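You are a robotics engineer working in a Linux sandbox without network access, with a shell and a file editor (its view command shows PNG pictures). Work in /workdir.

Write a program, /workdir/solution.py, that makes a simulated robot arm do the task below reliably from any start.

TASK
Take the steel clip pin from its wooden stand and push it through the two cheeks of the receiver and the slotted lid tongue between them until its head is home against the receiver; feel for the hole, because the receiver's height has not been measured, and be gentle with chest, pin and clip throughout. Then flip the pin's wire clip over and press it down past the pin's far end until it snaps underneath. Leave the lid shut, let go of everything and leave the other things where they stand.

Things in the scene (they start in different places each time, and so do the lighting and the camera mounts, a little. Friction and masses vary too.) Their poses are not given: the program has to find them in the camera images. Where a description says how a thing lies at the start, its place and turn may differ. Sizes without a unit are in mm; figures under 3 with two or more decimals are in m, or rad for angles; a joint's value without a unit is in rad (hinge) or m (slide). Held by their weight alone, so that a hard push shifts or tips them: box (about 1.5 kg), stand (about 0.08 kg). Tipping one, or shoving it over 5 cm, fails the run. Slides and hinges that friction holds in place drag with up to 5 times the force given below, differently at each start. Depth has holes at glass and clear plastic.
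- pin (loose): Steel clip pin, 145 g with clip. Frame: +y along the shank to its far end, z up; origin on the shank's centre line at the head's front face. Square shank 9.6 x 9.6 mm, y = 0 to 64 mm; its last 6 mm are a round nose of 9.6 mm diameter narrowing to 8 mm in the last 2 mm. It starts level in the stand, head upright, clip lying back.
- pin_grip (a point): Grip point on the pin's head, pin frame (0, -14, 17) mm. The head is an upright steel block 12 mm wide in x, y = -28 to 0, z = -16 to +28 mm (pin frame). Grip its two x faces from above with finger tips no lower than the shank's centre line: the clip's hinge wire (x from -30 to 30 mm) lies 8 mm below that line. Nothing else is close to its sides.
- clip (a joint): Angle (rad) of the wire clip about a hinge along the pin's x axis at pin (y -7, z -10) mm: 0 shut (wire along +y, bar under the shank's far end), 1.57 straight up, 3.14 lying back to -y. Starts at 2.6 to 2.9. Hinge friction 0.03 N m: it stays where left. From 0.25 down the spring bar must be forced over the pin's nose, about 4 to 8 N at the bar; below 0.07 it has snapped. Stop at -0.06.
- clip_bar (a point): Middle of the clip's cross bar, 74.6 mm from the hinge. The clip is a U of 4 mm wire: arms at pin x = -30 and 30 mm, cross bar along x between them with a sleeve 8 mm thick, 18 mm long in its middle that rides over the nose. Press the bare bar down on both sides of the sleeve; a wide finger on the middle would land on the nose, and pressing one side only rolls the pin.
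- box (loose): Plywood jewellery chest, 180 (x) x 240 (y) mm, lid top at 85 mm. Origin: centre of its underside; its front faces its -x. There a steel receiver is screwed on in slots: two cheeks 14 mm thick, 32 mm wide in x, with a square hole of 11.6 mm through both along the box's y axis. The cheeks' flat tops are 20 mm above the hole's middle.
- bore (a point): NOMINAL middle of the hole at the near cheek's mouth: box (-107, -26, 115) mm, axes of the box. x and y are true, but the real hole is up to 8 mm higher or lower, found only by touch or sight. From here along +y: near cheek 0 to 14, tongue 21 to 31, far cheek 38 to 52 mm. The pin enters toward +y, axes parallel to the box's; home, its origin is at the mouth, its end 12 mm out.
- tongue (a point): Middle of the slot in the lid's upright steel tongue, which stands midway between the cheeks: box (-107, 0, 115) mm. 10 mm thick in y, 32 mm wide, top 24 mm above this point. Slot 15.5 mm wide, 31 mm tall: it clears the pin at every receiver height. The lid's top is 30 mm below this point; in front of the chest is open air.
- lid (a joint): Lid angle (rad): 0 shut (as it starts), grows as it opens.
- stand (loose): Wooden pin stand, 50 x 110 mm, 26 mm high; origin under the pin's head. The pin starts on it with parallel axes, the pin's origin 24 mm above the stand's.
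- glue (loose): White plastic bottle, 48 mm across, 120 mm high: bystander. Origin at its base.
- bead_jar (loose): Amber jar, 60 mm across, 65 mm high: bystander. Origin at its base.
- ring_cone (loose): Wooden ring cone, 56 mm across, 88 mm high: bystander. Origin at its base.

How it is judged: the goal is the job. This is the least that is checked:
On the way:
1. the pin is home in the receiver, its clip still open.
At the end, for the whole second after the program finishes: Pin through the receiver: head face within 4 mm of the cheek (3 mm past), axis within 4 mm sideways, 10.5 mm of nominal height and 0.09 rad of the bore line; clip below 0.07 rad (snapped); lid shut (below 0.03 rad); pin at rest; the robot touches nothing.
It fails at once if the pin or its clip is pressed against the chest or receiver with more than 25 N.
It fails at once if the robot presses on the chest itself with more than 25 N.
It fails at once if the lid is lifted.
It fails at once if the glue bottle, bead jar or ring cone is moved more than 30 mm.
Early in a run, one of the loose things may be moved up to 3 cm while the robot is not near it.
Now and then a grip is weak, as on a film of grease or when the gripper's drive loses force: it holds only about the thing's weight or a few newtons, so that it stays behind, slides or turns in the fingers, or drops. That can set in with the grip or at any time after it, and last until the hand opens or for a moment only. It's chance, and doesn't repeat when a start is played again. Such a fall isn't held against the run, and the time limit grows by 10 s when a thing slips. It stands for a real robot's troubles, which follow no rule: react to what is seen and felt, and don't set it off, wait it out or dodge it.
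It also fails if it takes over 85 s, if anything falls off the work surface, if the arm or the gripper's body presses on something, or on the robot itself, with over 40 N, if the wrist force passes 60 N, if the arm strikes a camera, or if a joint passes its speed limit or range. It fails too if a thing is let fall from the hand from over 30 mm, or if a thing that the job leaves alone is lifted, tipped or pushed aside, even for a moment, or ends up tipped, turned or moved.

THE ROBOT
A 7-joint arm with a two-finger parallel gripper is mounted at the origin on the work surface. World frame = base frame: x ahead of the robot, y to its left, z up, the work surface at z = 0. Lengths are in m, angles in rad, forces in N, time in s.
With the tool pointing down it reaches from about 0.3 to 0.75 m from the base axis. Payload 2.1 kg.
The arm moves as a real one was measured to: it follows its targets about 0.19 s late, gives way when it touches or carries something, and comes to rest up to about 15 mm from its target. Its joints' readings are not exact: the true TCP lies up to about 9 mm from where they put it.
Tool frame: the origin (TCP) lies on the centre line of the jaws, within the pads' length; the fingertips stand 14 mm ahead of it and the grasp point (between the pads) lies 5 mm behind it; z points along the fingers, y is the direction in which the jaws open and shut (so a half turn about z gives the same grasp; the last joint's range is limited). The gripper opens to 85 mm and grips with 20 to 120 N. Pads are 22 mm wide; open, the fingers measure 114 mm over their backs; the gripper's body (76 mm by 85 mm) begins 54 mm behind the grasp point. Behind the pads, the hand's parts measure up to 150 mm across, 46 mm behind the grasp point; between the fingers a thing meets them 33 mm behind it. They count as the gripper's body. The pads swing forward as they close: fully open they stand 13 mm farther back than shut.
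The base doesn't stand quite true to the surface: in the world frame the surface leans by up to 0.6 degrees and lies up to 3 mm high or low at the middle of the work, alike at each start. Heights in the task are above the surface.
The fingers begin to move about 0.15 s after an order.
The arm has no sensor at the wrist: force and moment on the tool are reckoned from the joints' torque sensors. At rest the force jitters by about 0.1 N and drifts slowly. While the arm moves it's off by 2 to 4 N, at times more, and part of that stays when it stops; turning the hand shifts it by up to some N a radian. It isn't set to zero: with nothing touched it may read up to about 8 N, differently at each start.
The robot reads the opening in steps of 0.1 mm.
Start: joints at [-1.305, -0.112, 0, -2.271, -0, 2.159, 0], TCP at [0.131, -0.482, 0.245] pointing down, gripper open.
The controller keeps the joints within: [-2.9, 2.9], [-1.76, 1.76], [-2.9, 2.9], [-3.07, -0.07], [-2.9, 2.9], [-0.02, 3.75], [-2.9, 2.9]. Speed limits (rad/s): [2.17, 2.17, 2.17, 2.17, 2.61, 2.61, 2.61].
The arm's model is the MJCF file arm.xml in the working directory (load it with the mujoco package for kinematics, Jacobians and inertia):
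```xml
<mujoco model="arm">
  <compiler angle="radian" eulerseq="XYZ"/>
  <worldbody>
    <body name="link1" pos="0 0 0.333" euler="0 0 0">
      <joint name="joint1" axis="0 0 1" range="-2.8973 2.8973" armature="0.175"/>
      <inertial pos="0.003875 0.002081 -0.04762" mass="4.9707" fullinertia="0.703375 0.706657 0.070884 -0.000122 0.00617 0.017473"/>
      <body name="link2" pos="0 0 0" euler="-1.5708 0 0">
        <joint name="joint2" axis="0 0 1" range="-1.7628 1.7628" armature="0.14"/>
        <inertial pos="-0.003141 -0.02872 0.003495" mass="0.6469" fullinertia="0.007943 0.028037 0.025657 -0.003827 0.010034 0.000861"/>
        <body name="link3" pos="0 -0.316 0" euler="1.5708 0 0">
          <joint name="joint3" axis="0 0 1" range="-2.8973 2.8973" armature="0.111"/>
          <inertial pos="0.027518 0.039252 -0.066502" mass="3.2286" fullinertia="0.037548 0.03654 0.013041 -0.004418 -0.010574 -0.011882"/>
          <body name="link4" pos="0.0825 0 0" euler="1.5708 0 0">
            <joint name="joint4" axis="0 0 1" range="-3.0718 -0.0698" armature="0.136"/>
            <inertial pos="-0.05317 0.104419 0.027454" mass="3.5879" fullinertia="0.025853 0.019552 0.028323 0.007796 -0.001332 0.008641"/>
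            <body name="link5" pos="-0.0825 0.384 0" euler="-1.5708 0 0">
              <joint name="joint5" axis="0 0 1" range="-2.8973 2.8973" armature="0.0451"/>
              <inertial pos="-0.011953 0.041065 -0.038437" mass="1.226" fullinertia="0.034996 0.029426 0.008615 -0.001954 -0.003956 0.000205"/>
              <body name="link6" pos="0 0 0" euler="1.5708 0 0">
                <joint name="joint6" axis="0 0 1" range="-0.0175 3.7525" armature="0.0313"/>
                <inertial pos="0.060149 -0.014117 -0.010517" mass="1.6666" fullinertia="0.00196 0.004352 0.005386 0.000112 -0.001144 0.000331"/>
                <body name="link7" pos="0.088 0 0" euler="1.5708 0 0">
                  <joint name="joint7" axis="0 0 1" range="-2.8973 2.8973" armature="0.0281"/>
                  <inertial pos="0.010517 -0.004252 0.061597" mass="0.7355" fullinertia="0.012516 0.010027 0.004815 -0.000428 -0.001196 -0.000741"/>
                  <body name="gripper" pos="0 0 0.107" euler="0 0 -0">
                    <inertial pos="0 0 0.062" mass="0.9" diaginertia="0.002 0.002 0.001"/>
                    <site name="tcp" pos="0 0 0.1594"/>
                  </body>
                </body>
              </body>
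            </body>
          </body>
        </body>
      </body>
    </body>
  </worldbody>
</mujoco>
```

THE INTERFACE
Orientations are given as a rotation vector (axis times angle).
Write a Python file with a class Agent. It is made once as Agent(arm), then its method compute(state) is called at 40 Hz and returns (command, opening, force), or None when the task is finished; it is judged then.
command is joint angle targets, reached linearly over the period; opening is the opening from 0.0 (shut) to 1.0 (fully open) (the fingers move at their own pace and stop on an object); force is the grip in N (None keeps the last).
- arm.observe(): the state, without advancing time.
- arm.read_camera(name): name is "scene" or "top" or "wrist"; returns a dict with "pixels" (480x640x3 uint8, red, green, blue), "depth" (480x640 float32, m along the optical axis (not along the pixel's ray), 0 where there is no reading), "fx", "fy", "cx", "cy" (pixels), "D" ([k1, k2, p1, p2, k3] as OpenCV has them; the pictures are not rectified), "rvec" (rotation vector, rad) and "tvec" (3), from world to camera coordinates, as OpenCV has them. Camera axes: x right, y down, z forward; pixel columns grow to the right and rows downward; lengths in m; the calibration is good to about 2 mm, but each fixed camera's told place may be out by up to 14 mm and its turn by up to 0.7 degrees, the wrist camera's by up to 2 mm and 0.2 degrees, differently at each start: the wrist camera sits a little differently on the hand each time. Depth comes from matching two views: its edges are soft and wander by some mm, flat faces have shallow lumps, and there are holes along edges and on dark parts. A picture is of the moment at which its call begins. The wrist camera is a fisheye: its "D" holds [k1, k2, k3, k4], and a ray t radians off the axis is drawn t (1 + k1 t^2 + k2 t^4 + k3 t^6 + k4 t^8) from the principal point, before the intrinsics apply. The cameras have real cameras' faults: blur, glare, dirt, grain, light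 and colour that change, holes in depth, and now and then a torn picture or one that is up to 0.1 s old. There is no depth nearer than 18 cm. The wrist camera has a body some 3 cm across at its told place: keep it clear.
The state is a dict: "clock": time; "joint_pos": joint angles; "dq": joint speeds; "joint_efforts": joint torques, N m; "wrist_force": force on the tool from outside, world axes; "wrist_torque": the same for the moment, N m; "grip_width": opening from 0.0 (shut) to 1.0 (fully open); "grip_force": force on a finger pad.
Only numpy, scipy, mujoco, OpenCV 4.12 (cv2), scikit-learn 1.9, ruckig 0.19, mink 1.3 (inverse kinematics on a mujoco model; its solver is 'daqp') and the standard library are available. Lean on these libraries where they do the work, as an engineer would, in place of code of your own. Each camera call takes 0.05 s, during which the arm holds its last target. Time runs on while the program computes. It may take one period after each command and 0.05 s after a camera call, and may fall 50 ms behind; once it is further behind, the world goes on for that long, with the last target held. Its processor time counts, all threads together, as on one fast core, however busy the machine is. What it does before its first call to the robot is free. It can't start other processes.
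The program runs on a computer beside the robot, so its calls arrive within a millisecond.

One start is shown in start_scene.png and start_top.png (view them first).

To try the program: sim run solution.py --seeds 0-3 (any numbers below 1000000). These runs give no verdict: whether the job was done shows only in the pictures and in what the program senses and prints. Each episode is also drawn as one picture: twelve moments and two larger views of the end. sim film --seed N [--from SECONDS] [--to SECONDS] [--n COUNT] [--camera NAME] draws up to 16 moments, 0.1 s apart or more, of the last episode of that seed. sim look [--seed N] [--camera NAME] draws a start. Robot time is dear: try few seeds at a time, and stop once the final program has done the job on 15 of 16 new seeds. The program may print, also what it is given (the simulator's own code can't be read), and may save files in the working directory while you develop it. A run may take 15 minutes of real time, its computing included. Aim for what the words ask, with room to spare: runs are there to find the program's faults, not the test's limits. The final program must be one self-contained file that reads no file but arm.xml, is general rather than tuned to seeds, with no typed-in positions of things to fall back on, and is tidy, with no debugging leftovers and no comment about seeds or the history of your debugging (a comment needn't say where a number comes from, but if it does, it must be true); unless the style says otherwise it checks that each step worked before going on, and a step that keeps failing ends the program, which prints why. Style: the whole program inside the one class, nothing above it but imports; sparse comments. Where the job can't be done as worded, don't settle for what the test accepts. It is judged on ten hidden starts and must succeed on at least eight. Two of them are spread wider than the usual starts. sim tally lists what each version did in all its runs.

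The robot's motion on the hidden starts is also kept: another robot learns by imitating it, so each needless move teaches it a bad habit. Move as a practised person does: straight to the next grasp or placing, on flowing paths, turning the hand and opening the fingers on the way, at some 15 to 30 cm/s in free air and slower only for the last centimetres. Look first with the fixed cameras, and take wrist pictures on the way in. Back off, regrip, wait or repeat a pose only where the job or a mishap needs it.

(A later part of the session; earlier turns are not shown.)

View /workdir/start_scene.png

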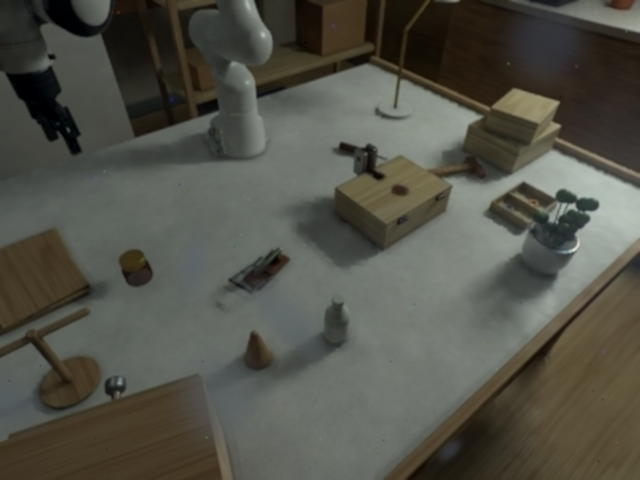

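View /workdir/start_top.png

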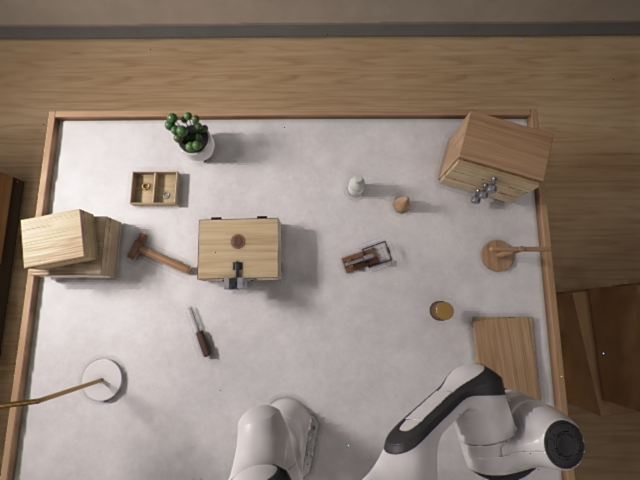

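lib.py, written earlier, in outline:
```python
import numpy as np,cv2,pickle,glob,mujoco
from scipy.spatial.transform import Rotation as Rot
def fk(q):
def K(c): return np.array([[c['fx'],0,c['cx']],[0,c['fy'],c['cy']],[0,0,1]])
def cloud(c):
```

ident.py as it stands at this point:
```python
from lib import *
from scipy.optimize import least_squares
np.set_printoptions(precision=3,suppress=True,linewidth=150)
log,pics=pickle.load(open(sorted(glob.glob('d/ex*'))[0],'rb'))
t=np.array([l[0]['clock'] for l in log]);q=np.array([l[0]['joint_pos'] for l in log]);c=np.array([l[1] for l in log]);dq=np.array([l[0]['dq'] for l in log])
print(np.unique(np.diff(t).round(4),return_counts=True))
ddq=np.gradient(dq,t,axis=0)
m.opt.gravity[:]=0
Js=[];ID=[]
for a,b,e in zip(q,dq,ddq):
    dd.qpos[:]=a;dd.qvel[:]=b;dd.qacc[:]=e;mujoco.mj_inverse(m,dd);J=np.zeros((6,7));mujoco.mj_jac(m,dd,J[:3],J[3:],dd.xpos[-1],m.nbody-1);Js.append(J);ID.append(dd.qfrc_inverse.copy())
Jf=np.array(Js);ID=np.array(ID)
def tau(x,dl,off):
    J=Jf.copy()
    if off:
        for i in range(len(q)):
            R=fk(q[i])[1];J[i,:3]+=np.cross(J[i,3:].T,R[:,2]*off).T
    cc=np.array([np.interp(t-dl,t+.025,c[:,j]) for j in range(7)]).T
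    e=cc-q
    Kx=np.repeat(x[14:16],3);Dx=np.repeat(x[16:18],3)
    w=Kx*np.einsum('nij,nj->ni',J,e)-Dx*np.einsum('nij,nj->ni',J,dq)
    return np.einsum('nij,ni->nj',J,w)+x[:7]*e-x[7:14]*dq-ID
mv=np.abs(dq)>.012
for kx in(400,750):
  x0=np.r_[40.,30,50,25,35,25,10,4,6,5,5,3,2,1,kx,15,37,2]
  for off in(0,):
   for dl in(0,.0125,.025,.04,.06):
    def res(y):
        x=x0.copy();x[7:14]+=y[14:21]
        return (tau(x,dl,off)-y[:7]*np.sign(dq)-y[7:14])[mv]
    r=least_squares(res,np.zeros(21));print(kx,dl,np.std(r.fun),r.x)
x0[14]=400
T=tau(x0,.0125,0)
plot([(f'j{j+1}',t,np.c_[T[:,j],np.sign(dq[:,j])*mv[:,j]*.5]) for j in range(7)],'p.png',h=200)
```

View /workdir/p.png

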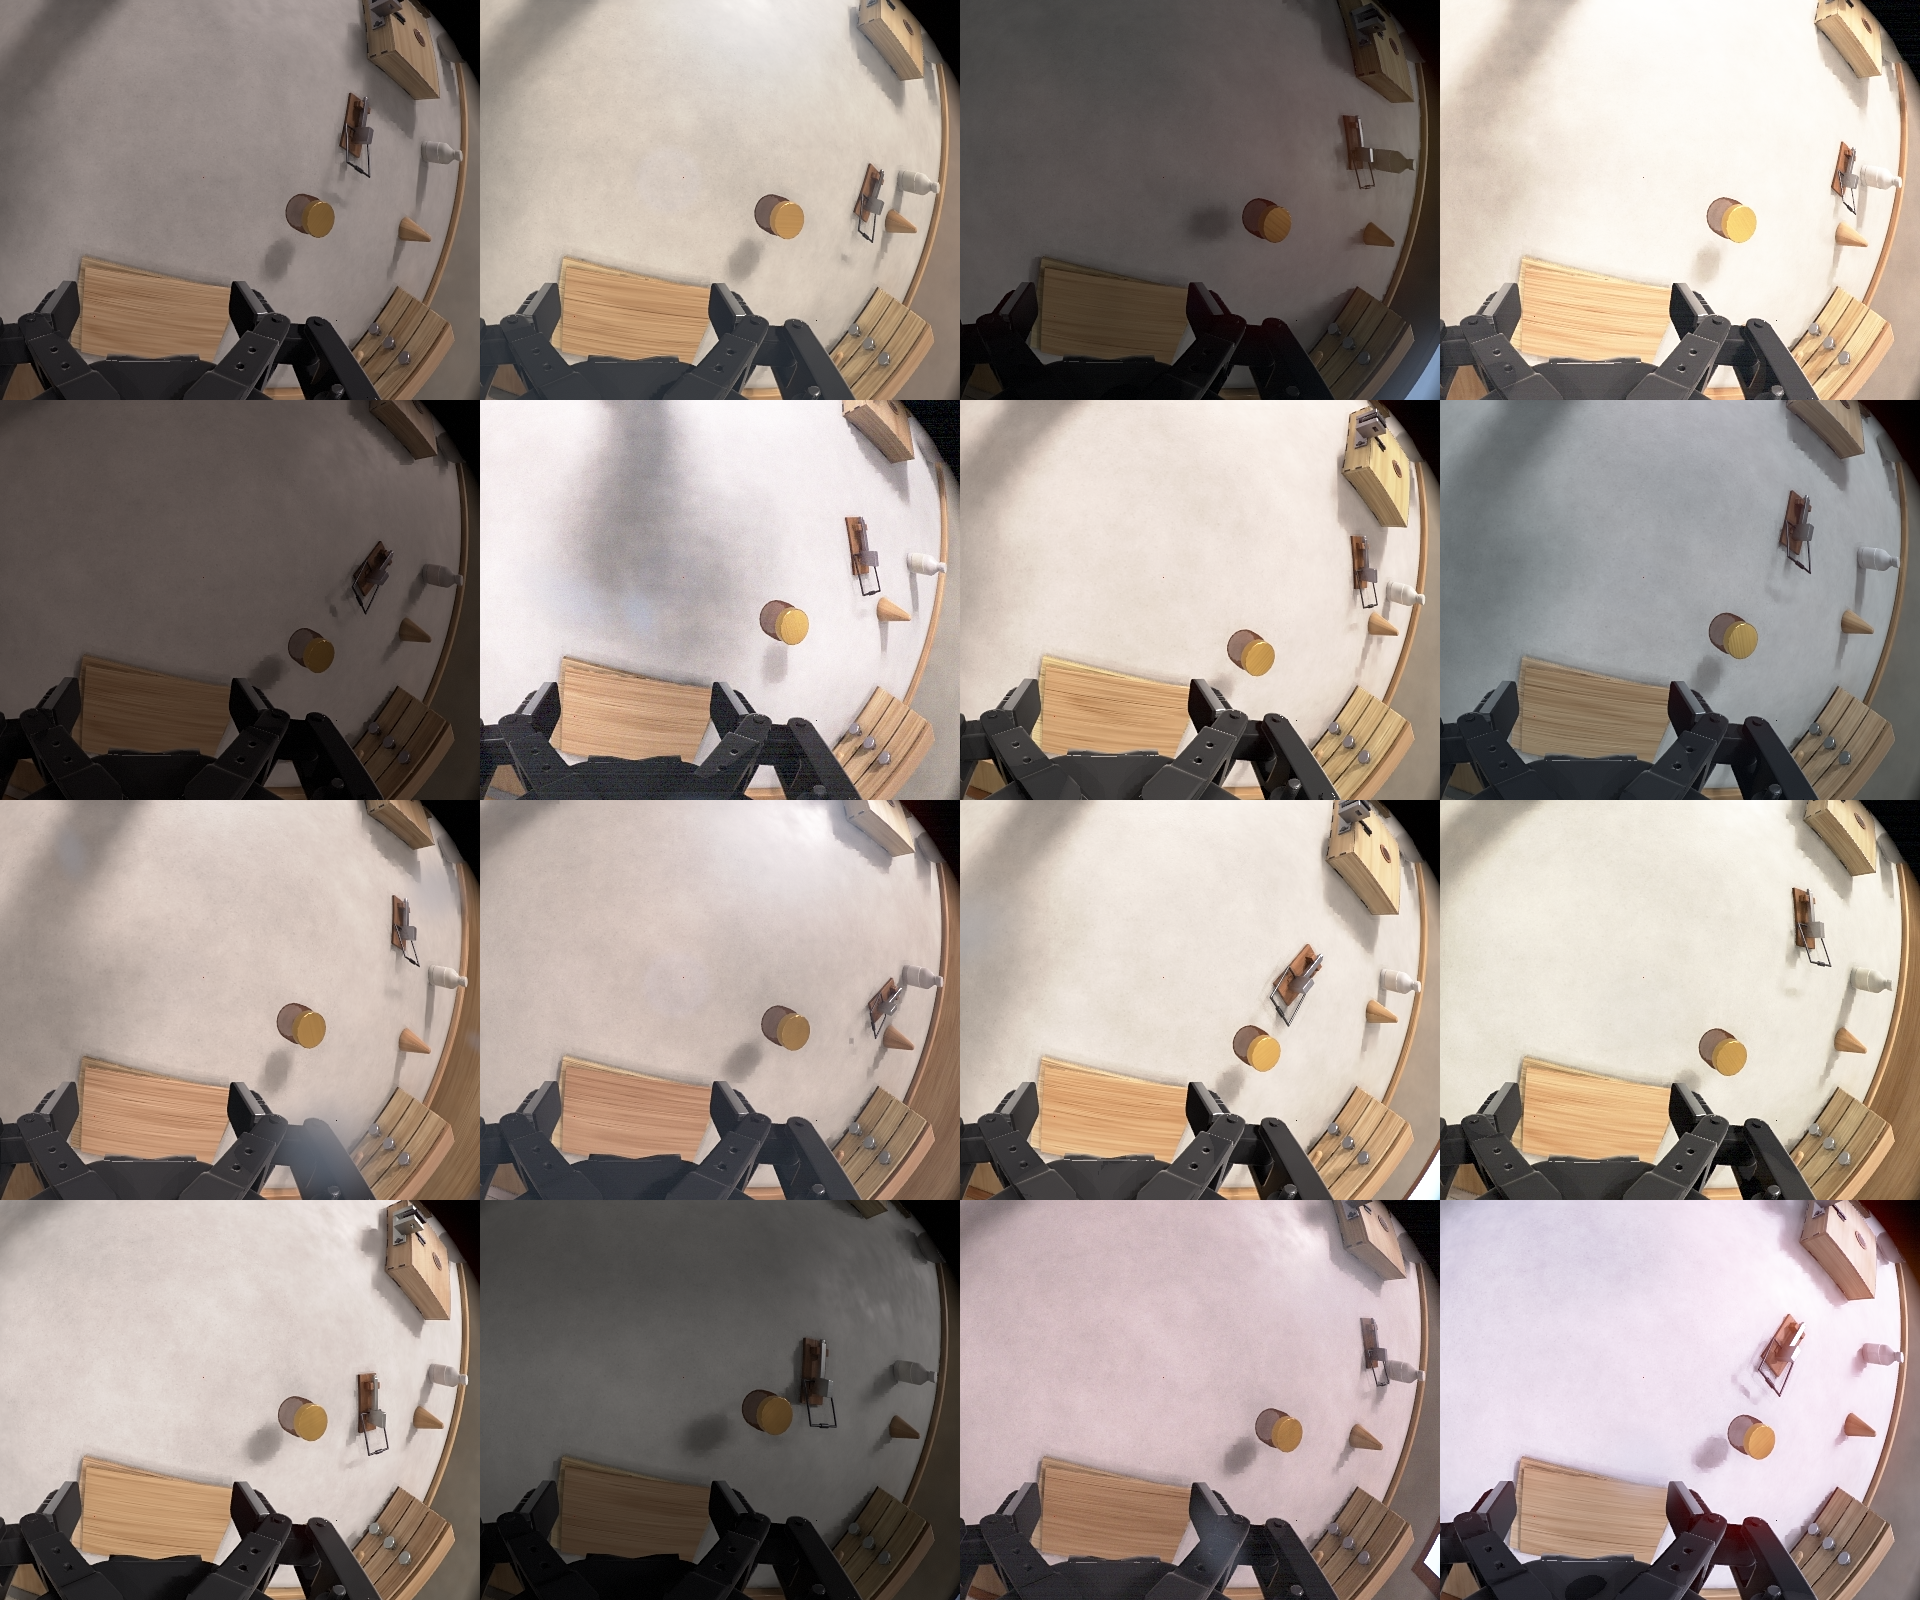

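```bash
cd /workdir; cat > part_see.py <<'E'
    # ---- pictures ----

    def picture(self, name):
        pic = self.arm.read_camera(name)
        return self.prepare(name, pic)

    def prepare(self, name, pic):
        pic["R"] = cv2.Rodrigues(np.asarray(pic["rvec"], float))[0]
        pic["eye"] = -pic["R"].T @ pic["tvec"]
        pic["step"] = step = 2 if name == "wrist" else 1
        if name not in self.rays:
            K = np.array([[pic["fx"], 0, pic["cx"]], [0, pic["fy"], pic["cy"]], [0, 0, 1]])
            uv = np.mgrid[:480:step, :640:step][::-1].reshape(2, -1).T.astype(float)[:, None].copy()
            undistort = cv2.fisheye.undistortPoints if name == "wrist" else cv2.undistortPoints
            xy = undistort(uv, K, np.asarray(pic["D"], float))[:, 0]
            self.rays[name] = np.c_[xy, np.ones(len(xy))].astype(np.float32)
        pic["rays"] = self.rays[name]
        return pic

    @staticmethod
    def project(pic, points):
        c = (points - pic["eye"]) @ pic["R"].T
        r = np.hypot(c[..., 0], c[..., 1]) + 1e-12
        t = np.arctan2(r, c[..., 2])
        s = t * (1 + t * t * np.polyval(pic["D"][::-1], t * t)) / r
        return np.stack([pic["fx"] * s * c[..., 0] + pic["cx"], pic["fy"] * s * c[..., 1] + pic["cy"]], -1)

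    @staticmethod
    def cloud(pic):
        if "cloud" not in pic:
            depth = pic["depth"][::pic["step"], ::pic["step"]].ravel()
            ok = (depth > 0) & (np.abs(pic["rays"][:, :2]).max(1) < 1.7)
            pic["cloud"] = (pic["rays"][ok] * depth[ok, None]) @ pic["R"].astype(np.float32) + pic["eye"].astype(np.float32)
        return pic["cloud"]

    def survey(self, pic, centre, reach):
        """Height map above the fitted work surface, around a place."""
        P = self.cloud(pic)
        corner = np.asarray(centre[:2]) - reach
        P = P[(np.abs(P[:, 0] - centre[0]) < reach) & (np.abs(P[:, 1] - centre[1]) < reach)]
        low = P[np.abs(P[:, 2]) < 0.04]
        if len(low) < 300:
            return None
        low = low[::len(low) // 2000 + 1].astype(float)
        A = np.c_[low[:, :2], np.ones(len(low))]
        plane = np.array([0, 0, np.median(low[:, 2])])
        for band in (0.02, 0.01, 0.005, 0.003):
            near = np.abs(A @ plane - low[:, 2]) < band
            plane = np.linalg.lstsq(A[near], low[near, 2], rcond=None)[0]
        h = (P[:, 2] - P[:, :2] @ plane[:2] - plane[2]).astype(np.float32)
        n = int(2 * reach / self.CELL) + 2
        cells = np.rint((P[:, :2] - corner) / self.CELL).astype(int)
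        H = np.full(n * n, -1, np.float32)
        np.maximum.at(H, cells[:, 0] * n + cells[:, 1], h)
        H = H.reshape(n, n)
        H = np.where(H > -1, H, cv2.dilate(H, np.ones((3, 3), np.uint8)))
        return SimpleNamespace(H=H, corner=corner, plane=plane)

    def match(self, land, template, centres, yaws, cap):
        """Best place and turn of a height template: (cost from 0 to 1, position, orientation)."""
        cells = ((centres - land.corner) / self.CELL).astype(np.float32)
        heights = template[:, 2].astype(np.float32)
        best = (np.inf, None, None)
        for yaw in yaws:
            off = (template[:, :2] @ self.turn(yaw)[:2, :2].T / self.CELL).astype(np.float32)
            h = cv2.remap(land.H, cells[:, 1:] + off[:, 1], cells[:, :1] + off[:, 0], cv2.INTER_NEAREST, borderValue=-1)
            cost = np.where(h > -1, np.minimum(np.abs(h - heights) / np.float32(cap), 1), np.float32(0.45)).mean(1)
            if cost.min() < best[0]:
                best = (cost.min(), centres[cost <= cost.min() + 1e-3].mean(0), yaw)
        cost, xy, yaw = best
        tilt = Rotation.from_rotvec([land.plane[1], -land.plane[0], 0]).as_matrix()
        return cost, np.r_[xy, land.plane @ np.r_[xy, 1]], tilt @ self.turn(yaw)

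    def grid(self, centre, reach):
        steps = np.arange(-reach, reach + 1e-6, self.CELL)
        return np.stack(np.meshgrid(steps, steps), -1).reshape(-1, 2) + centre[:2]

    def spot_chest(self, land, guess=None):
        rim = [(sx * (90 + d), y, h) for sx in (-1, 1) for y in (-105, -80, -55, 55, 80, 105)
               for d, h in ((-9, 85), (-3, 85), (4, 0), (12, 0))]
        rim += [(x, sy * (120 + d), h) for sy in (-1, 1) for x in (-75, -45, -15, 15, 45, 75)
                for d, h in ((-9, 85), (-3, 85), (4, 0), (12, 0))]
        rim += [(x, y, 135) for x in (-115, -100) for y in (-19, 0, 19)]
        template = np.array(rim) / 1000
        if guess is None:
            lid = (np.abs(land.H - 0.085) < 0.014).astype(np.uint8)
            lid = cv2.morphologyEx(lid, cv2.MORPH_CLOSE, np.ones((5, 5), np.uint8))
            _, _, stats, middles = cv2.connectedComponentsWithStats(lid)
            miss = np.abs(stats[:, cv2.CC_STAT_AREA] * self.CELL ** 2 - 0.18 * 0.24)
            tries = [self.match(land, template, self.grid(middles[i][::-1] * self.CELL + land.corner, 0.012),
                                np.arange(-np.pi, np.pi, 0.035), 0.05) for i in np.flatnonzero(miss < 0.015)]
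        else:
            yaws = self.heading(guess.R) + np.arange(-0.15, 0.16, 0.03)
            tries = [self.match(land, template, self.grid(guess.p - guess.R @ self.BORE, 0.054), yaws, 0.05)]
        cost, p, R = min(tries, key=lambda found: found[0], default=(1, None, None))
        if cost > 0.45:
            return None
        return self.thing(p + R @ self.BORE, R, 0.0, [0.004] * 3 + [0.006, 0.006, 0.03, 0.005], cost)

    def spot_pin(self, land, guess=None, heights=(0.024,)):
        own = [(0, y, 26) for y in (-22, -17, -12, -7)] * 2 + [(0, y, 4) for y in range(8, 60, 7)]
        around = [(x, y) for x in (-17, 17) for y in (-24, -14, 10, 22, 34)]
        outside = [(x, y) for x in (-40, 40) for y in (0, 25, 50)] + [(0, -44), (0, -54), (0, 78), (-12, -48), (12, -48)]
        peaks = (land.H > 0.03) & (land.H < 0.064) & (cv2.dilate(land.H, np.ones((7, 7), np.uint8)) < 0.07)
        peaks &= land.H - cv2.blur(np.maximum(land.H, 0), (13, 13)) > 0.014
        centres = np.argwhere(peaks) * self.CELL + land.corner
        yaws = np.arange(-np.pi, np.pi, 0.06)
        if guess is not None:
            centres = centres[np.linalg.norm(centres - guess.p[:2], axis=1) < 0.085]
            yaws = self.heading(guess.R) + np.arange(-0.4, 0.41, 0.04)
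        if not len(centres):
            return None
        tries = []
        for z in heights:
            template = np.array([(x, y, h + 1000 * z) for x, y, h in own] + [(x, y, 1000 * z - 16) for x, y in around]
                                + [(x, y, 0) for x, y in outside]) / 1000 + [0, 0.014, 0]
            cost, p, R = self.match(land, template, centres, yaws, 0.016)
            tries.append((cost, p + R @ [0, 0.014, z], R))
        cost, p, R = min(tries, key=lambda found: found[0])
        if cost > 0.4:
            return None
        return self.thing(p, R, 2.75, [0.003] * 3 + [0.006, 0.006, 0.06, 0.12], cost)

    # ---- fitting the known shapes to a wrist picture ----

    @staticmethod
    def thing(p, R, joint, spread, cost=0.0):
        """A pose, one inner freedom (clip angle or receiver height) and their covariance."""
        return SimpleNamespace(p=p, R=R, joint=joint, cov=np.diag(np.square(spread)), cost=cost)

    @staticmethod
    def shifted(thing, d):
        return SimpleNamespace(p=thing.p + d[:3], R=cv2.Rodrigues(d[3:6])[0] @ thing.R,
                               joint=thing.joint + d[6], cov=thing.cov, cost=thing.cost)

    @staticmethod
    def block_edges(lo, hi, eye):
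        seen = np.array([lo - eye, eye - hi]) / np.linalg.norm(eye - (lo + hi) / 2)
        edges = []
        for k in range(3):
            i, j = (k + 1) % 3, (k + 2) % 3
            for si in (0, 1):
                for sj in (0, 1):
                    less, more = sorted((seen[si, i], seen[sj, j]))
                    if more > 0 and not 0 < less < 0.12 and (less > 0 or more > 0.02):
                        a = lo.copy()
                        a[i], a[j] = (lo, hi)[si][i], (lo, hi)[sj][j]
                        b = a.copy()
                        b[k] = hi[k]
                        edges.append((a, b))
        return edges

    def pin_shape(self, pin, eye):
        """Edges (ends, moves with the joint, is a dark line), solid blocks and flat tops, in the pin's frame."""
        head = np.array([[-6, -28, -16], [6, 0, 28]]) / 1000
        shank = np.array([[-4.8, 0, -4.8], [4.8, 58, 4.8]]) / 1000
        edges = [(a, b, 0, 0) for block in (head, shank) for a, b in self.block_edges(*block, eye)
                 if max(a[2], b[2]) > -0.01]
        edges.append((np.array([-0.003, 0.064, 0.002]), np.array([0.003, 0.064, 0.002]), 0, 0))
        bar, x = self.bar(pin.joint), np.array([0.001, 0, 0])
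        wires = [(bar - 8 * x, bar + 8 * x, 0.004)]
        for s in (-1, 1):
            wires += [(self.HINGE + 8 * s * x, self.HINGE + 27 * s * x, 0.002), (bar + 11 * s * x, bar + 27 * s * x, 0.002),
                      (0.95 * self.HINGE + 0.05 * bar + 30 * s * x, 0.05 * self.HINGE + 0.95 * bar + 30 * s * x, 0.002)]
        for a, b, radius in wires:
            side = np.cross(b - a, eye - a)
            side *= radius / np.linalg.norm(side)
            edges += [(a + side, b + side, 1, 0), (a - side, b - side, 1, 0)]
        return SimpleNamespace(edges=edges, blocks=[head, shank], tops=[(head, 0), (shank, 0)],
                               slope=lambda P: np.cross([1, 0, 0], P - self.HINGE))

    def chest_shape(self, chest, eye):
        """The same for the chest, whose frame has its origin at the nominal bore."""
        rise = np.array([0, 0, chest.joint])
        cheeks = [np.array([[-16, y, -20], [16, y + 14, 20]]) / 1000 + rise for y in (0, 38)]
        tongue = np.array([[-16, 21, -20], [16, 31, 24]]) / 1000
        body = np.array([[17, -94, -115], [197, 146, -30]]) / 1000
        edges = [(a, b, moves, 0) for block, moves in ((cheeks[0], 1), (cheeks[1], 1), (tongue, 0))
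                 for a, b in self.block_edges(*block, eye) if max(a[2], b[2]) > 0]
        if eye[1] < -0.2 * eye[2]:
            hole = np.array([[-5.8, 0, -5.8], [5.8, 0, -5.8], [5.8, 0, 5.8], [-5.8, 0, 5.8]]) / 1000 + rise
            edges += [(hole[i - 1], hole[i], 1, 0) for i in range(4)]
        rim = np.array([[17.5, -93.5, -30], [196.5, -93.5, -30], [196.5, 145.5, -30], [17.5, 145.5, -30]]) / 1000
        edges += [(rim[i - 1], rim[i], 0, 1) for i in range(4)]
        lid = np.array([[[25, -88, -40], [190, -5, -30]], [[25, 57, -40], [190, 140, -30]]]) / 1000
        return SimpleNamespace(edges=edges, blocks=cheeks + [tongue, body],
                               tops=[(lid[0], 0), (lid[1], 0), (cheeks[0], 1), (cheeks[1], 1)],
                               slope=lambda P: np.tile([0.0, 0, 1], (len(P), 1)))

    @staticmethod
    def hidden(points, eye, blocks):
        ray = points - eye + 1e-12
        end = 1 - 0.0015 / np.linalg.norm(ray, axis=1)
        t = (np.array(blocks)[:, :, None] - eye) / ray
        enter, leave = t.min(1).max(-1), t.max(1).min(-1)
        return ((enter < leave) & (enter < end) & (leave > 0)).any(0)

    def edge_samples(self, pic, thing, shape, covers):
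        """Short visible pieces of the edges: pixels along each, its normal, and how that moves with the pose."""
        a, b, moves, line = (np.array(column) for column in zip(*shape.edges))
        count = np.ceil(np.linalg.norm(b - a, axis=1) / np.where(line, 0.016, 0.006)).astype(int)
        edge = np.repeat(np.arange(len(a)), count)
        along = (np.concatenate([np.arange(n) for n in count]) + 0.5) / count[edge]
        P = a[edge] + (b - a)[edge] * along[:, None]
        half = ((b - a) / count[:, None] * 0.35)[edge] @ thing.R.T
        W = P @ thing.R.T + thing.p
        ok = np.ones(len(P), bool)
        for p, R, blocks in [(thing.p, thing.R, shape.blocks)] + covers:
            ok &= ~self.hidden((W - p) @ R, (pic["eye"] - p) @ R, blocks)
        uv = self.project(pic, W[:, None] + np.linspace(-1, 1, 5)[:, None] * half[:, None])
        run = uv[:, -1] - uv[:, 0]
        length = np.linalg.norm(run, axis=1)
        ok &= (length > 1.2) & (np.abs(uv[:, 2] - [320, 240]) < [290, 232]).all(1)
        normal = run[:, ::-1] * [1, -1] / (length[:, None] + 1e-9)
        G = np.einsum("nij,nj->ni", self.project(pic, W[:, None] + 1e-5 * np.eye(3)) - uv[:, 2:3], normal) / 1e-5
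        inner = moves[edge] * np.einsum("ni,ni->n", G, shape.slope(P) @ thing.R.T)
        J = np.c_[G, np.cross(W - thing.p, G), inner]
        return uv[ok], normal[ok], J[ok], line[edge][ok] > 0

    @staticmethod
    def profiles(pic, uv, normal, line, reach):
        """Edge strength (0 to 1) across each piece, in half-pixel steps."""
        if "smooth" not in pic:
            pic["smooth"] = cv2.GaussianBlur(pic["pixels"].astype(np.float32), (3, 3), 0.55)
        steps = np.arange(-2 * reach - 4, 2 * reach + 5) / 2
        at = (uv[:, :, None] + normal[:, None, None] * steps[:, None]).astype(np.float32)
        colour = cv2.remap(pic["smooth"], at.reshape(-1, len(steps), 2), None, cv2.INTER_LINEAR)
        colour = colour.reshape(len(uv), 5, len(steps), 3).mean(1)
        grey = colour.mean(-1)
        rate = colour[:, 5:-3] - colour[:, 3:-5]
        shade = rate.mean(-1, keepdims=True)
        jump = np.sqrt(shade[..., 0] ** 2 + 4 * ((rate - shade) ** 2).mean(-1))
        dip = np.maximum(np.minimum(grey[:, :-8], grey[:, 8:]) - grey[:, 4:-4], 0)
        strength = np.where(line[:, None], dip, jump)
        return strength / (strength + 0.08 * np.median(grey) + 1)

    def depth_terms(self, pic, thing, shape):
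        """Height errors of the flat tops, from depth: rows of (Jacobian, error, sigma)."""
        P = self.cloud(pic)
        P = (P[(np.abs(P[:, 0] - thing.p[0]) < 0.25) & (np.abs(P[:, 1] - thing.p[1]) < 0.2) & (P[:, 2] > thing.p[2] - 0.045)]
             - thing.p) @ thing.R
        rows = []
        for (lo, hi), moves in shape.tops:
            on = P[((P > [lo[0] + 0.0025, lo[1] + 0.0025, hi[2] - 0.012]) & (P < hi + [-0.0025, -0.0025, 0.012])).all(1)]
            parts = np.array_split(on[np.argsort(on[:, 0])], 3) if len(on) > 900 else [on]
            for part in parts:
                if len(part) >= 12:
                    up, arm = thing.R[:, 2], thing.R @ part.mean(0)
                    rows.append(np.r_[up, np.cross(arm, up), moves, np.median(part[:, 2]) - hi[2], 0.0008])
        return np.array(rows).reshape(-1, 9)

    def fit(self, pic, prior, shape_of, covers, search):
        """Pose that best explains the picture, given a prior. Its cost is the share of edges not found."""
        info = np.linalg.inv(prior.cov)
        total, thing = np.zeros(7), prior
        depth = self.depth_terms(pic, prior, shape_of(prior, (pic["eye"] - prior.p) @ prior.R))
        A = depth[:, :7] / depth[:, 8:]
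        base, pull = info + A.T @ A, A.T @ (depth[:, 7] / depth[:, 8])
        total = np.linalg.solve(base, pull)
        for stage, (reach, widths) in enumerate(((12, (2.5, 1.8, 1.3)), (5, (1.3, 1.0, 0.8, 0.8)))):
            thing = self.shifted(prior, total)
            uv, normal, J, line = self.edge_samples(pic, thing, shape_of(thing, (pic["eye"] - thing.p) @ thing.R), covers)
            if len(uv) < 15:
                return None
            S = self.profiles(pic, uv, normal, line, reach)
            rows = np.arange(len(S))
            d = np.zeros(7)
            if stage == 0 and search:
                spread = np.linalg.cholesky(np.linalg.inv(base))
                wide = cv2.GaussianBlur(S, (0, 1), 2.0)
                wide -= wide.mean(1, keepdims=True)
                best = np.zeros((1, 7))
                for scale, noise in zip((1.0, 0.45, 0.2), self.scatter):
                    tries = (best[:, None] + scale * noise.reshape(len(best), -1, 7)).reshape(-1, 7)
                    at = np.rint(2 * (tries @ (J @ spread).T + reach)).astype(int).clip(0, 4 * reach)
                    score = wide[rows, at].sum(1) - 0.15 * (tries ** 2).sum(1)
                    best = tries[np.argsort(-score)[:10]]
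                d = spread @ best[0]
                widths = widths[1:]
            left, mid, right = S[:, :-2], S[:, 1:-1], S[:, 2:]
            peak = np.where((mid > left) & (mid >= right), mid, 0)
            place = np.arange(1, 4 * reach) / 2 - reach + 0.25 * (left - right) / np.minimum(left - 2 * mid + right, -1e-6)
            for width in widths:
                vote = peak ** 2 / (1 + ((place - (J @ d)[:, None]) / (1.5 * width)) ** 2) ** 2
                k = vote.argmax(1)
                weight = vote[rows, k] / 0.5 ** 2
                hessian = base + J.T @ (J * weight[:, None])
                d = np.linalg.solve(hessian, J.T @ (weight * place[rows, k]) + pull - base @ total)
            total = total + d
        thing = self.shifted(prior, total)
        thing.cov, thing.step = np.linalg.inv(hessian), total
        thing.cost = 1 - np.mean((peak[rows, k] > 0.3) & (np.abs(place[rows, k] - J @ d) < 1))
        return thing
E
cat > part_head.py <<'E'
from types import SimpleNamespace

import cv2
import mujoco
import numpy as np
from scipy.spatial.transform import Rotation


class Agent:
    CELL = 0.003
    BORE = np.array([-0.107, -0.026, 0.115])
    HINGE = np.array([0, -0.007, -0.010])
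    def __init__(self,arm):
        self.rays={}
        self.scatter = np.random.default_rng(0).normal(size=(3, 1000, 7))
    @staticmethod
    def turn(yaw):
        return cv2.Rodrigues(np.array([0, 0, float(yaw)]))[0]
    @staticmethod
    def heading(R):
        return np.arctan2(R[1, 0], R[0, 0])
    def bar(self, angle):
        return self.HINGE + 0.0746 * np.array([0, np.cos(angle), np.sin(angle)])

E
cat > t1.py <<'E'
from lib import *
import time
np.set_printoptions(precision=1,suppress=True,linewidth=170)
exec(open('part_head.py').read()+open('part_see.py').read())
a=Agent(None)
for f in sorted(glob.glob('d/start*')):
    o=pickle.load(open(f,'rb'));t=time.time();pic=a.prepare('top',o['top']);L=a.survey(pic,[.55,-.05],.45);t1=time.time();c=a.spot_chest(L);t2=time.time();p=a.spot_pin(L);t3=time.time()
    L2=SimpleNamespace(H=L.H.copy(),corner=L.corner,plane=L.plane);i,j=((p.p[:2]-L.corner)/.003).astype(int);L2.H[i-20:i+20,j-20:j+20]=0;p2=a.spot_pin(L2,None,(.024,.016))
    n,lab,st,ce=cv2.connectedComponentsWithStats((L.H>.075).astype('u1'));g=[(p.R.T@(np.r_[ce[k][::-1]*.003+L.corner,0]-p.p))[:2]*1e3+[0,14] for k in range(1,n) if 30<st[k,4]<300];g=min(g,key=np.linalg.norm)
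    print(c.p*1e3,'%.2f %.2f'%(a.heading(c.R),c.cost),p.p*1e3,'%.2f %.2f'%(a.heading(p.R),p.cost),p2 and p2.cost,'glue',g,np.diff([t,t1,t2,t3])*1e3)
def show(t): return f'{t.p*1e3} {Rot.from_matrix(t.R).as_rotvec()*1e3} j {t.joint:.4f} cost {t.cost:.2f} sd {np.sqrt(np.diag(t.cov))*1e3}'
def draw(pic,t,sh,cov=[]):
    uv=a.edge_samples(pic,t,sh(t,(pic['eye']-t.p)@t.R),cov)[0];c=a.project(pic,t.p).astype(int);x0=int(np.clip(c[0]-75,0,490));y0=int(np.clip(c[1]-100,0,280))
    im=cv2.resize(pic['pixels'][y0:y0+200,x0:x0+150,::-1],None,fx=4,fy=4,interpolation=cv2.INTER_CUBIC)
    for u in uv: cv2.line(im,*[tuple(np.rint(((w-[x0,y0]+.5)*4-.5)*16).astype(int)) for w in(u[1],u[3])],(0,255,0),1,cv2.LINE_AA,4)
    return im
log,pics=pickle.load(open(sorted(glob.glob('d/ex*'))[0],'rb'))
L=a.survey(a.prepare('top',pics[0]),[.55,-.05],.45);c=a.spot_chest(L);p=a.spot_pin(L);print(show(c));print(show(p))
W=[a.prepare('wrist',x) for x in pics[1:]];ims=[]
p=a.spot_pin(a.survey(W[0],p.p,.2),p);print(show(p))
for w in W[:3]:
    t=time.time();r=a.fit(w,p,a.pin_shape,[],True);print(show(r),time.time()-t);ims.append(draw(w,r,a.pin_shape))
t=time.time();c=a.spot_chest(a.survey(W[4],c.p,.3),c);print(show(c),time.time()-t)
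for w in W[4:]:
    t=time.time();r=a.fit(w,c,a.chest_shape,[],True);print(show(r),time.time()-t);ims.append(draw(w,r,a.chest_shape))
    print(a.depth_terms(w,r,a.chest_shape(r,(w['eye']-r.p)@r.R))[:,7]*1e3)
cv2.imwrite('m.png',np.vstack([np.hstack(ims[:3]),np.hstack([ims[3],ims[5],ims[6]])]))
E
OMP_NUM_THREADS=1 python t1.py
```

View /workdir/m.png

```text
[439.3  20.8 119.2] 0.04 0.27 [ 440.1 -252.1   28. ] -0.08 0.19 0.3148747 glue [261.2 123.2] [83.9 14.5 12.4]
[505.3 157.  122.6] -0.20 0.29 [ 590.8 -318.4   27. ] -0.14 0.13 0.31225175 glue [115.1 125.4] [35.8 13.5 11.9]
[512.1  63.2 105.1] 0.22 0.28 [ 562.6 -195.8    9.2] 0.52 0.17 0.35896468 glue [ 96.6 -18.9] [34.2 13.3 11.3]
[506.4 162.4 117.5] -0.24 0.28 [ 623.2 -255.3   21.8] -0.08 0.19 0.22432292 glue [103.5  67.8] [51.9 23.2 23.6]
[467.9 191.  108.9] -0.10 0.29 [ 499.7 -297.5   13.3] -0.50 0.16 0.35329232 glue [155.9 203. ] [47.3 24.6 24.6]
[429.6 149.  110.9] -0.03 0.27 [ 510.7 -247.5   20.2] 0.46 0.15 0.3753501 glue [242.3 -17.4] [48.9 24.4 19.4]
[504.1  31.1 100.4] -0.24 0.30 [ 597.8 -244.7    6.7] 0.46 0.15 0.3706643 glue [150.9 -48.5] [53.5 23.3 18.6]
[396.4 139.9 113.1] -0.13 0.28 [ 438.2 -231.2   19.6] 0.04 0.14 0.29712844 glue [255.6  56. ] [51.9 26.2 27.4]
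[437.8 164.2 121.1] 0.15 0.27 [ 576.4 -171.2   27.8] 0.04 0.18 0.26092365 glue [182.1 -19.8] [44.8 20.4 26.1]
[441.9 148.1 113. ] 0.15 0.28 [ 651.1 -305.8   19.5] -0.62 0.15 0.30273387 glue [ 12.4 147.8] [49.8 23.1 18.8]
[455.   28.1 111.6] -0.17 0.26 [ 419.5 -335.6   14.1] -0.56 0.14 0.3708253 glue [194.4 276.8] [43.9 21.7 14.7]
[438.7 144.4 115.5] -0.24 0.29 [ 448.1 -207.5   21.6] 0.22 0.16 0.29193434 glue [199.  -57.9] [40.6 17.3 19.4]
[515.7  49.  121.5] -0.13 0.27 [ 534.5 -355.7   26.3] 0.46 0.15 0.32238162 glue [ 158.6 -216.1] [50.4 25.9 16.9]
[357.7 258.9 111.3] -0.17 0.26 [ 414.  -330.9   12. ] 0.28 0.15 0.3008327 glue [290.   57.4] [49.9 21.3 18.6]
[476.4 109.3 115.8] 0.22 0.28 [ 630.8 -172.6   23.4] 0.46 0.14 0.32912642 glue [ 92.4 -32.8] [44.2 21.  18. ]
[442.5  69.2 114.1] -0.24 0.30 [ 420.3 -280.3   18.6] -0.38 0.12 0.34921175 glue [227.7 247.3] [42.9 20.2 16.4]
[439.3  20.8 119.2] [ 0.4 -0.3 43.4] j 0.0000 cost 0.27 sd [ 4.  4.  4.  6.  6. 30.  5.]
[ 440.1 -252.1   28. ] [  0.4  -0.3 -81.6] j 2.7500 cost 0.19 sd [  3.   3.   3.   6.   6.  60. 120.]
[ 435.9 -245.9   24.3] [ -6.5   6.8 -41.6] j 2.7500 cost 0.06 sd [  3.   3.   3.   6.   6.  60. 120.]
[ 435.2 -241.9   23.9] [-10.    7.  -17.6] j 2.7889 cost 0.04 sd [ 0.1  0.2  0.5  5.1  4.8  2.3 26.2] 0.02365875244140625
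[ 436.6 -240.8   23.9] [ -9.8   6.8 -17. ] j 2.8145 cost 0.17 sd [ 0.1  0.2  0.5  5.   4.2  2.1 16.7] 0.028508424758911133
[ 437.4 -240.6   23. ] [ -2.7   7.3 -13.4] j 2.8007 cost 0.21 sd [ 0.1  0.2  0.5  4.8  3.8  2.1 14.2] 0.026957988739013672
[455.5  12.5 115.8] [-7.1  2.  73.4] j 0.0000 cost 0.27 sd [ 4.  4.  4.  6.  6. 30.  5.] 0.025634288787841797
[457.9  17.9 115.4] [-6.9  4.2 57.1] j -0.0067 cost 0.03 sd [0.1 0.2 0.4 2.2 2.2 1.5 0.6] 0.0207064151763916
[0.3 0.4 0.5 0.2 0.3 0.5]
[457.7  19.5 113.9] [-3.5  0.8 62.4] j -0.0050 cost 0.03 sd [0.1 0.3 1.  3.4 4.1 1.7 1.1] 0.02715778350830078
[]
[458.4  19.7 115.4] [-4.4  4.2 61.5] j -0.0064 cost 0.02 sd [0.1 0.1 0.3 2.3 1.6 1.4 0.3] 0.029529571533203125
[]
[460.7  17.7 116.9] [-8.7  0.4 53.1] j -0.0066 cost 0.12 sd [0.1 0.1 0.4 2.  2.3 1.5 0.6] 0.03237175941467285
[0.4 0.5 0.6 0.6 0.7 0.8 0.2 0. ]
```

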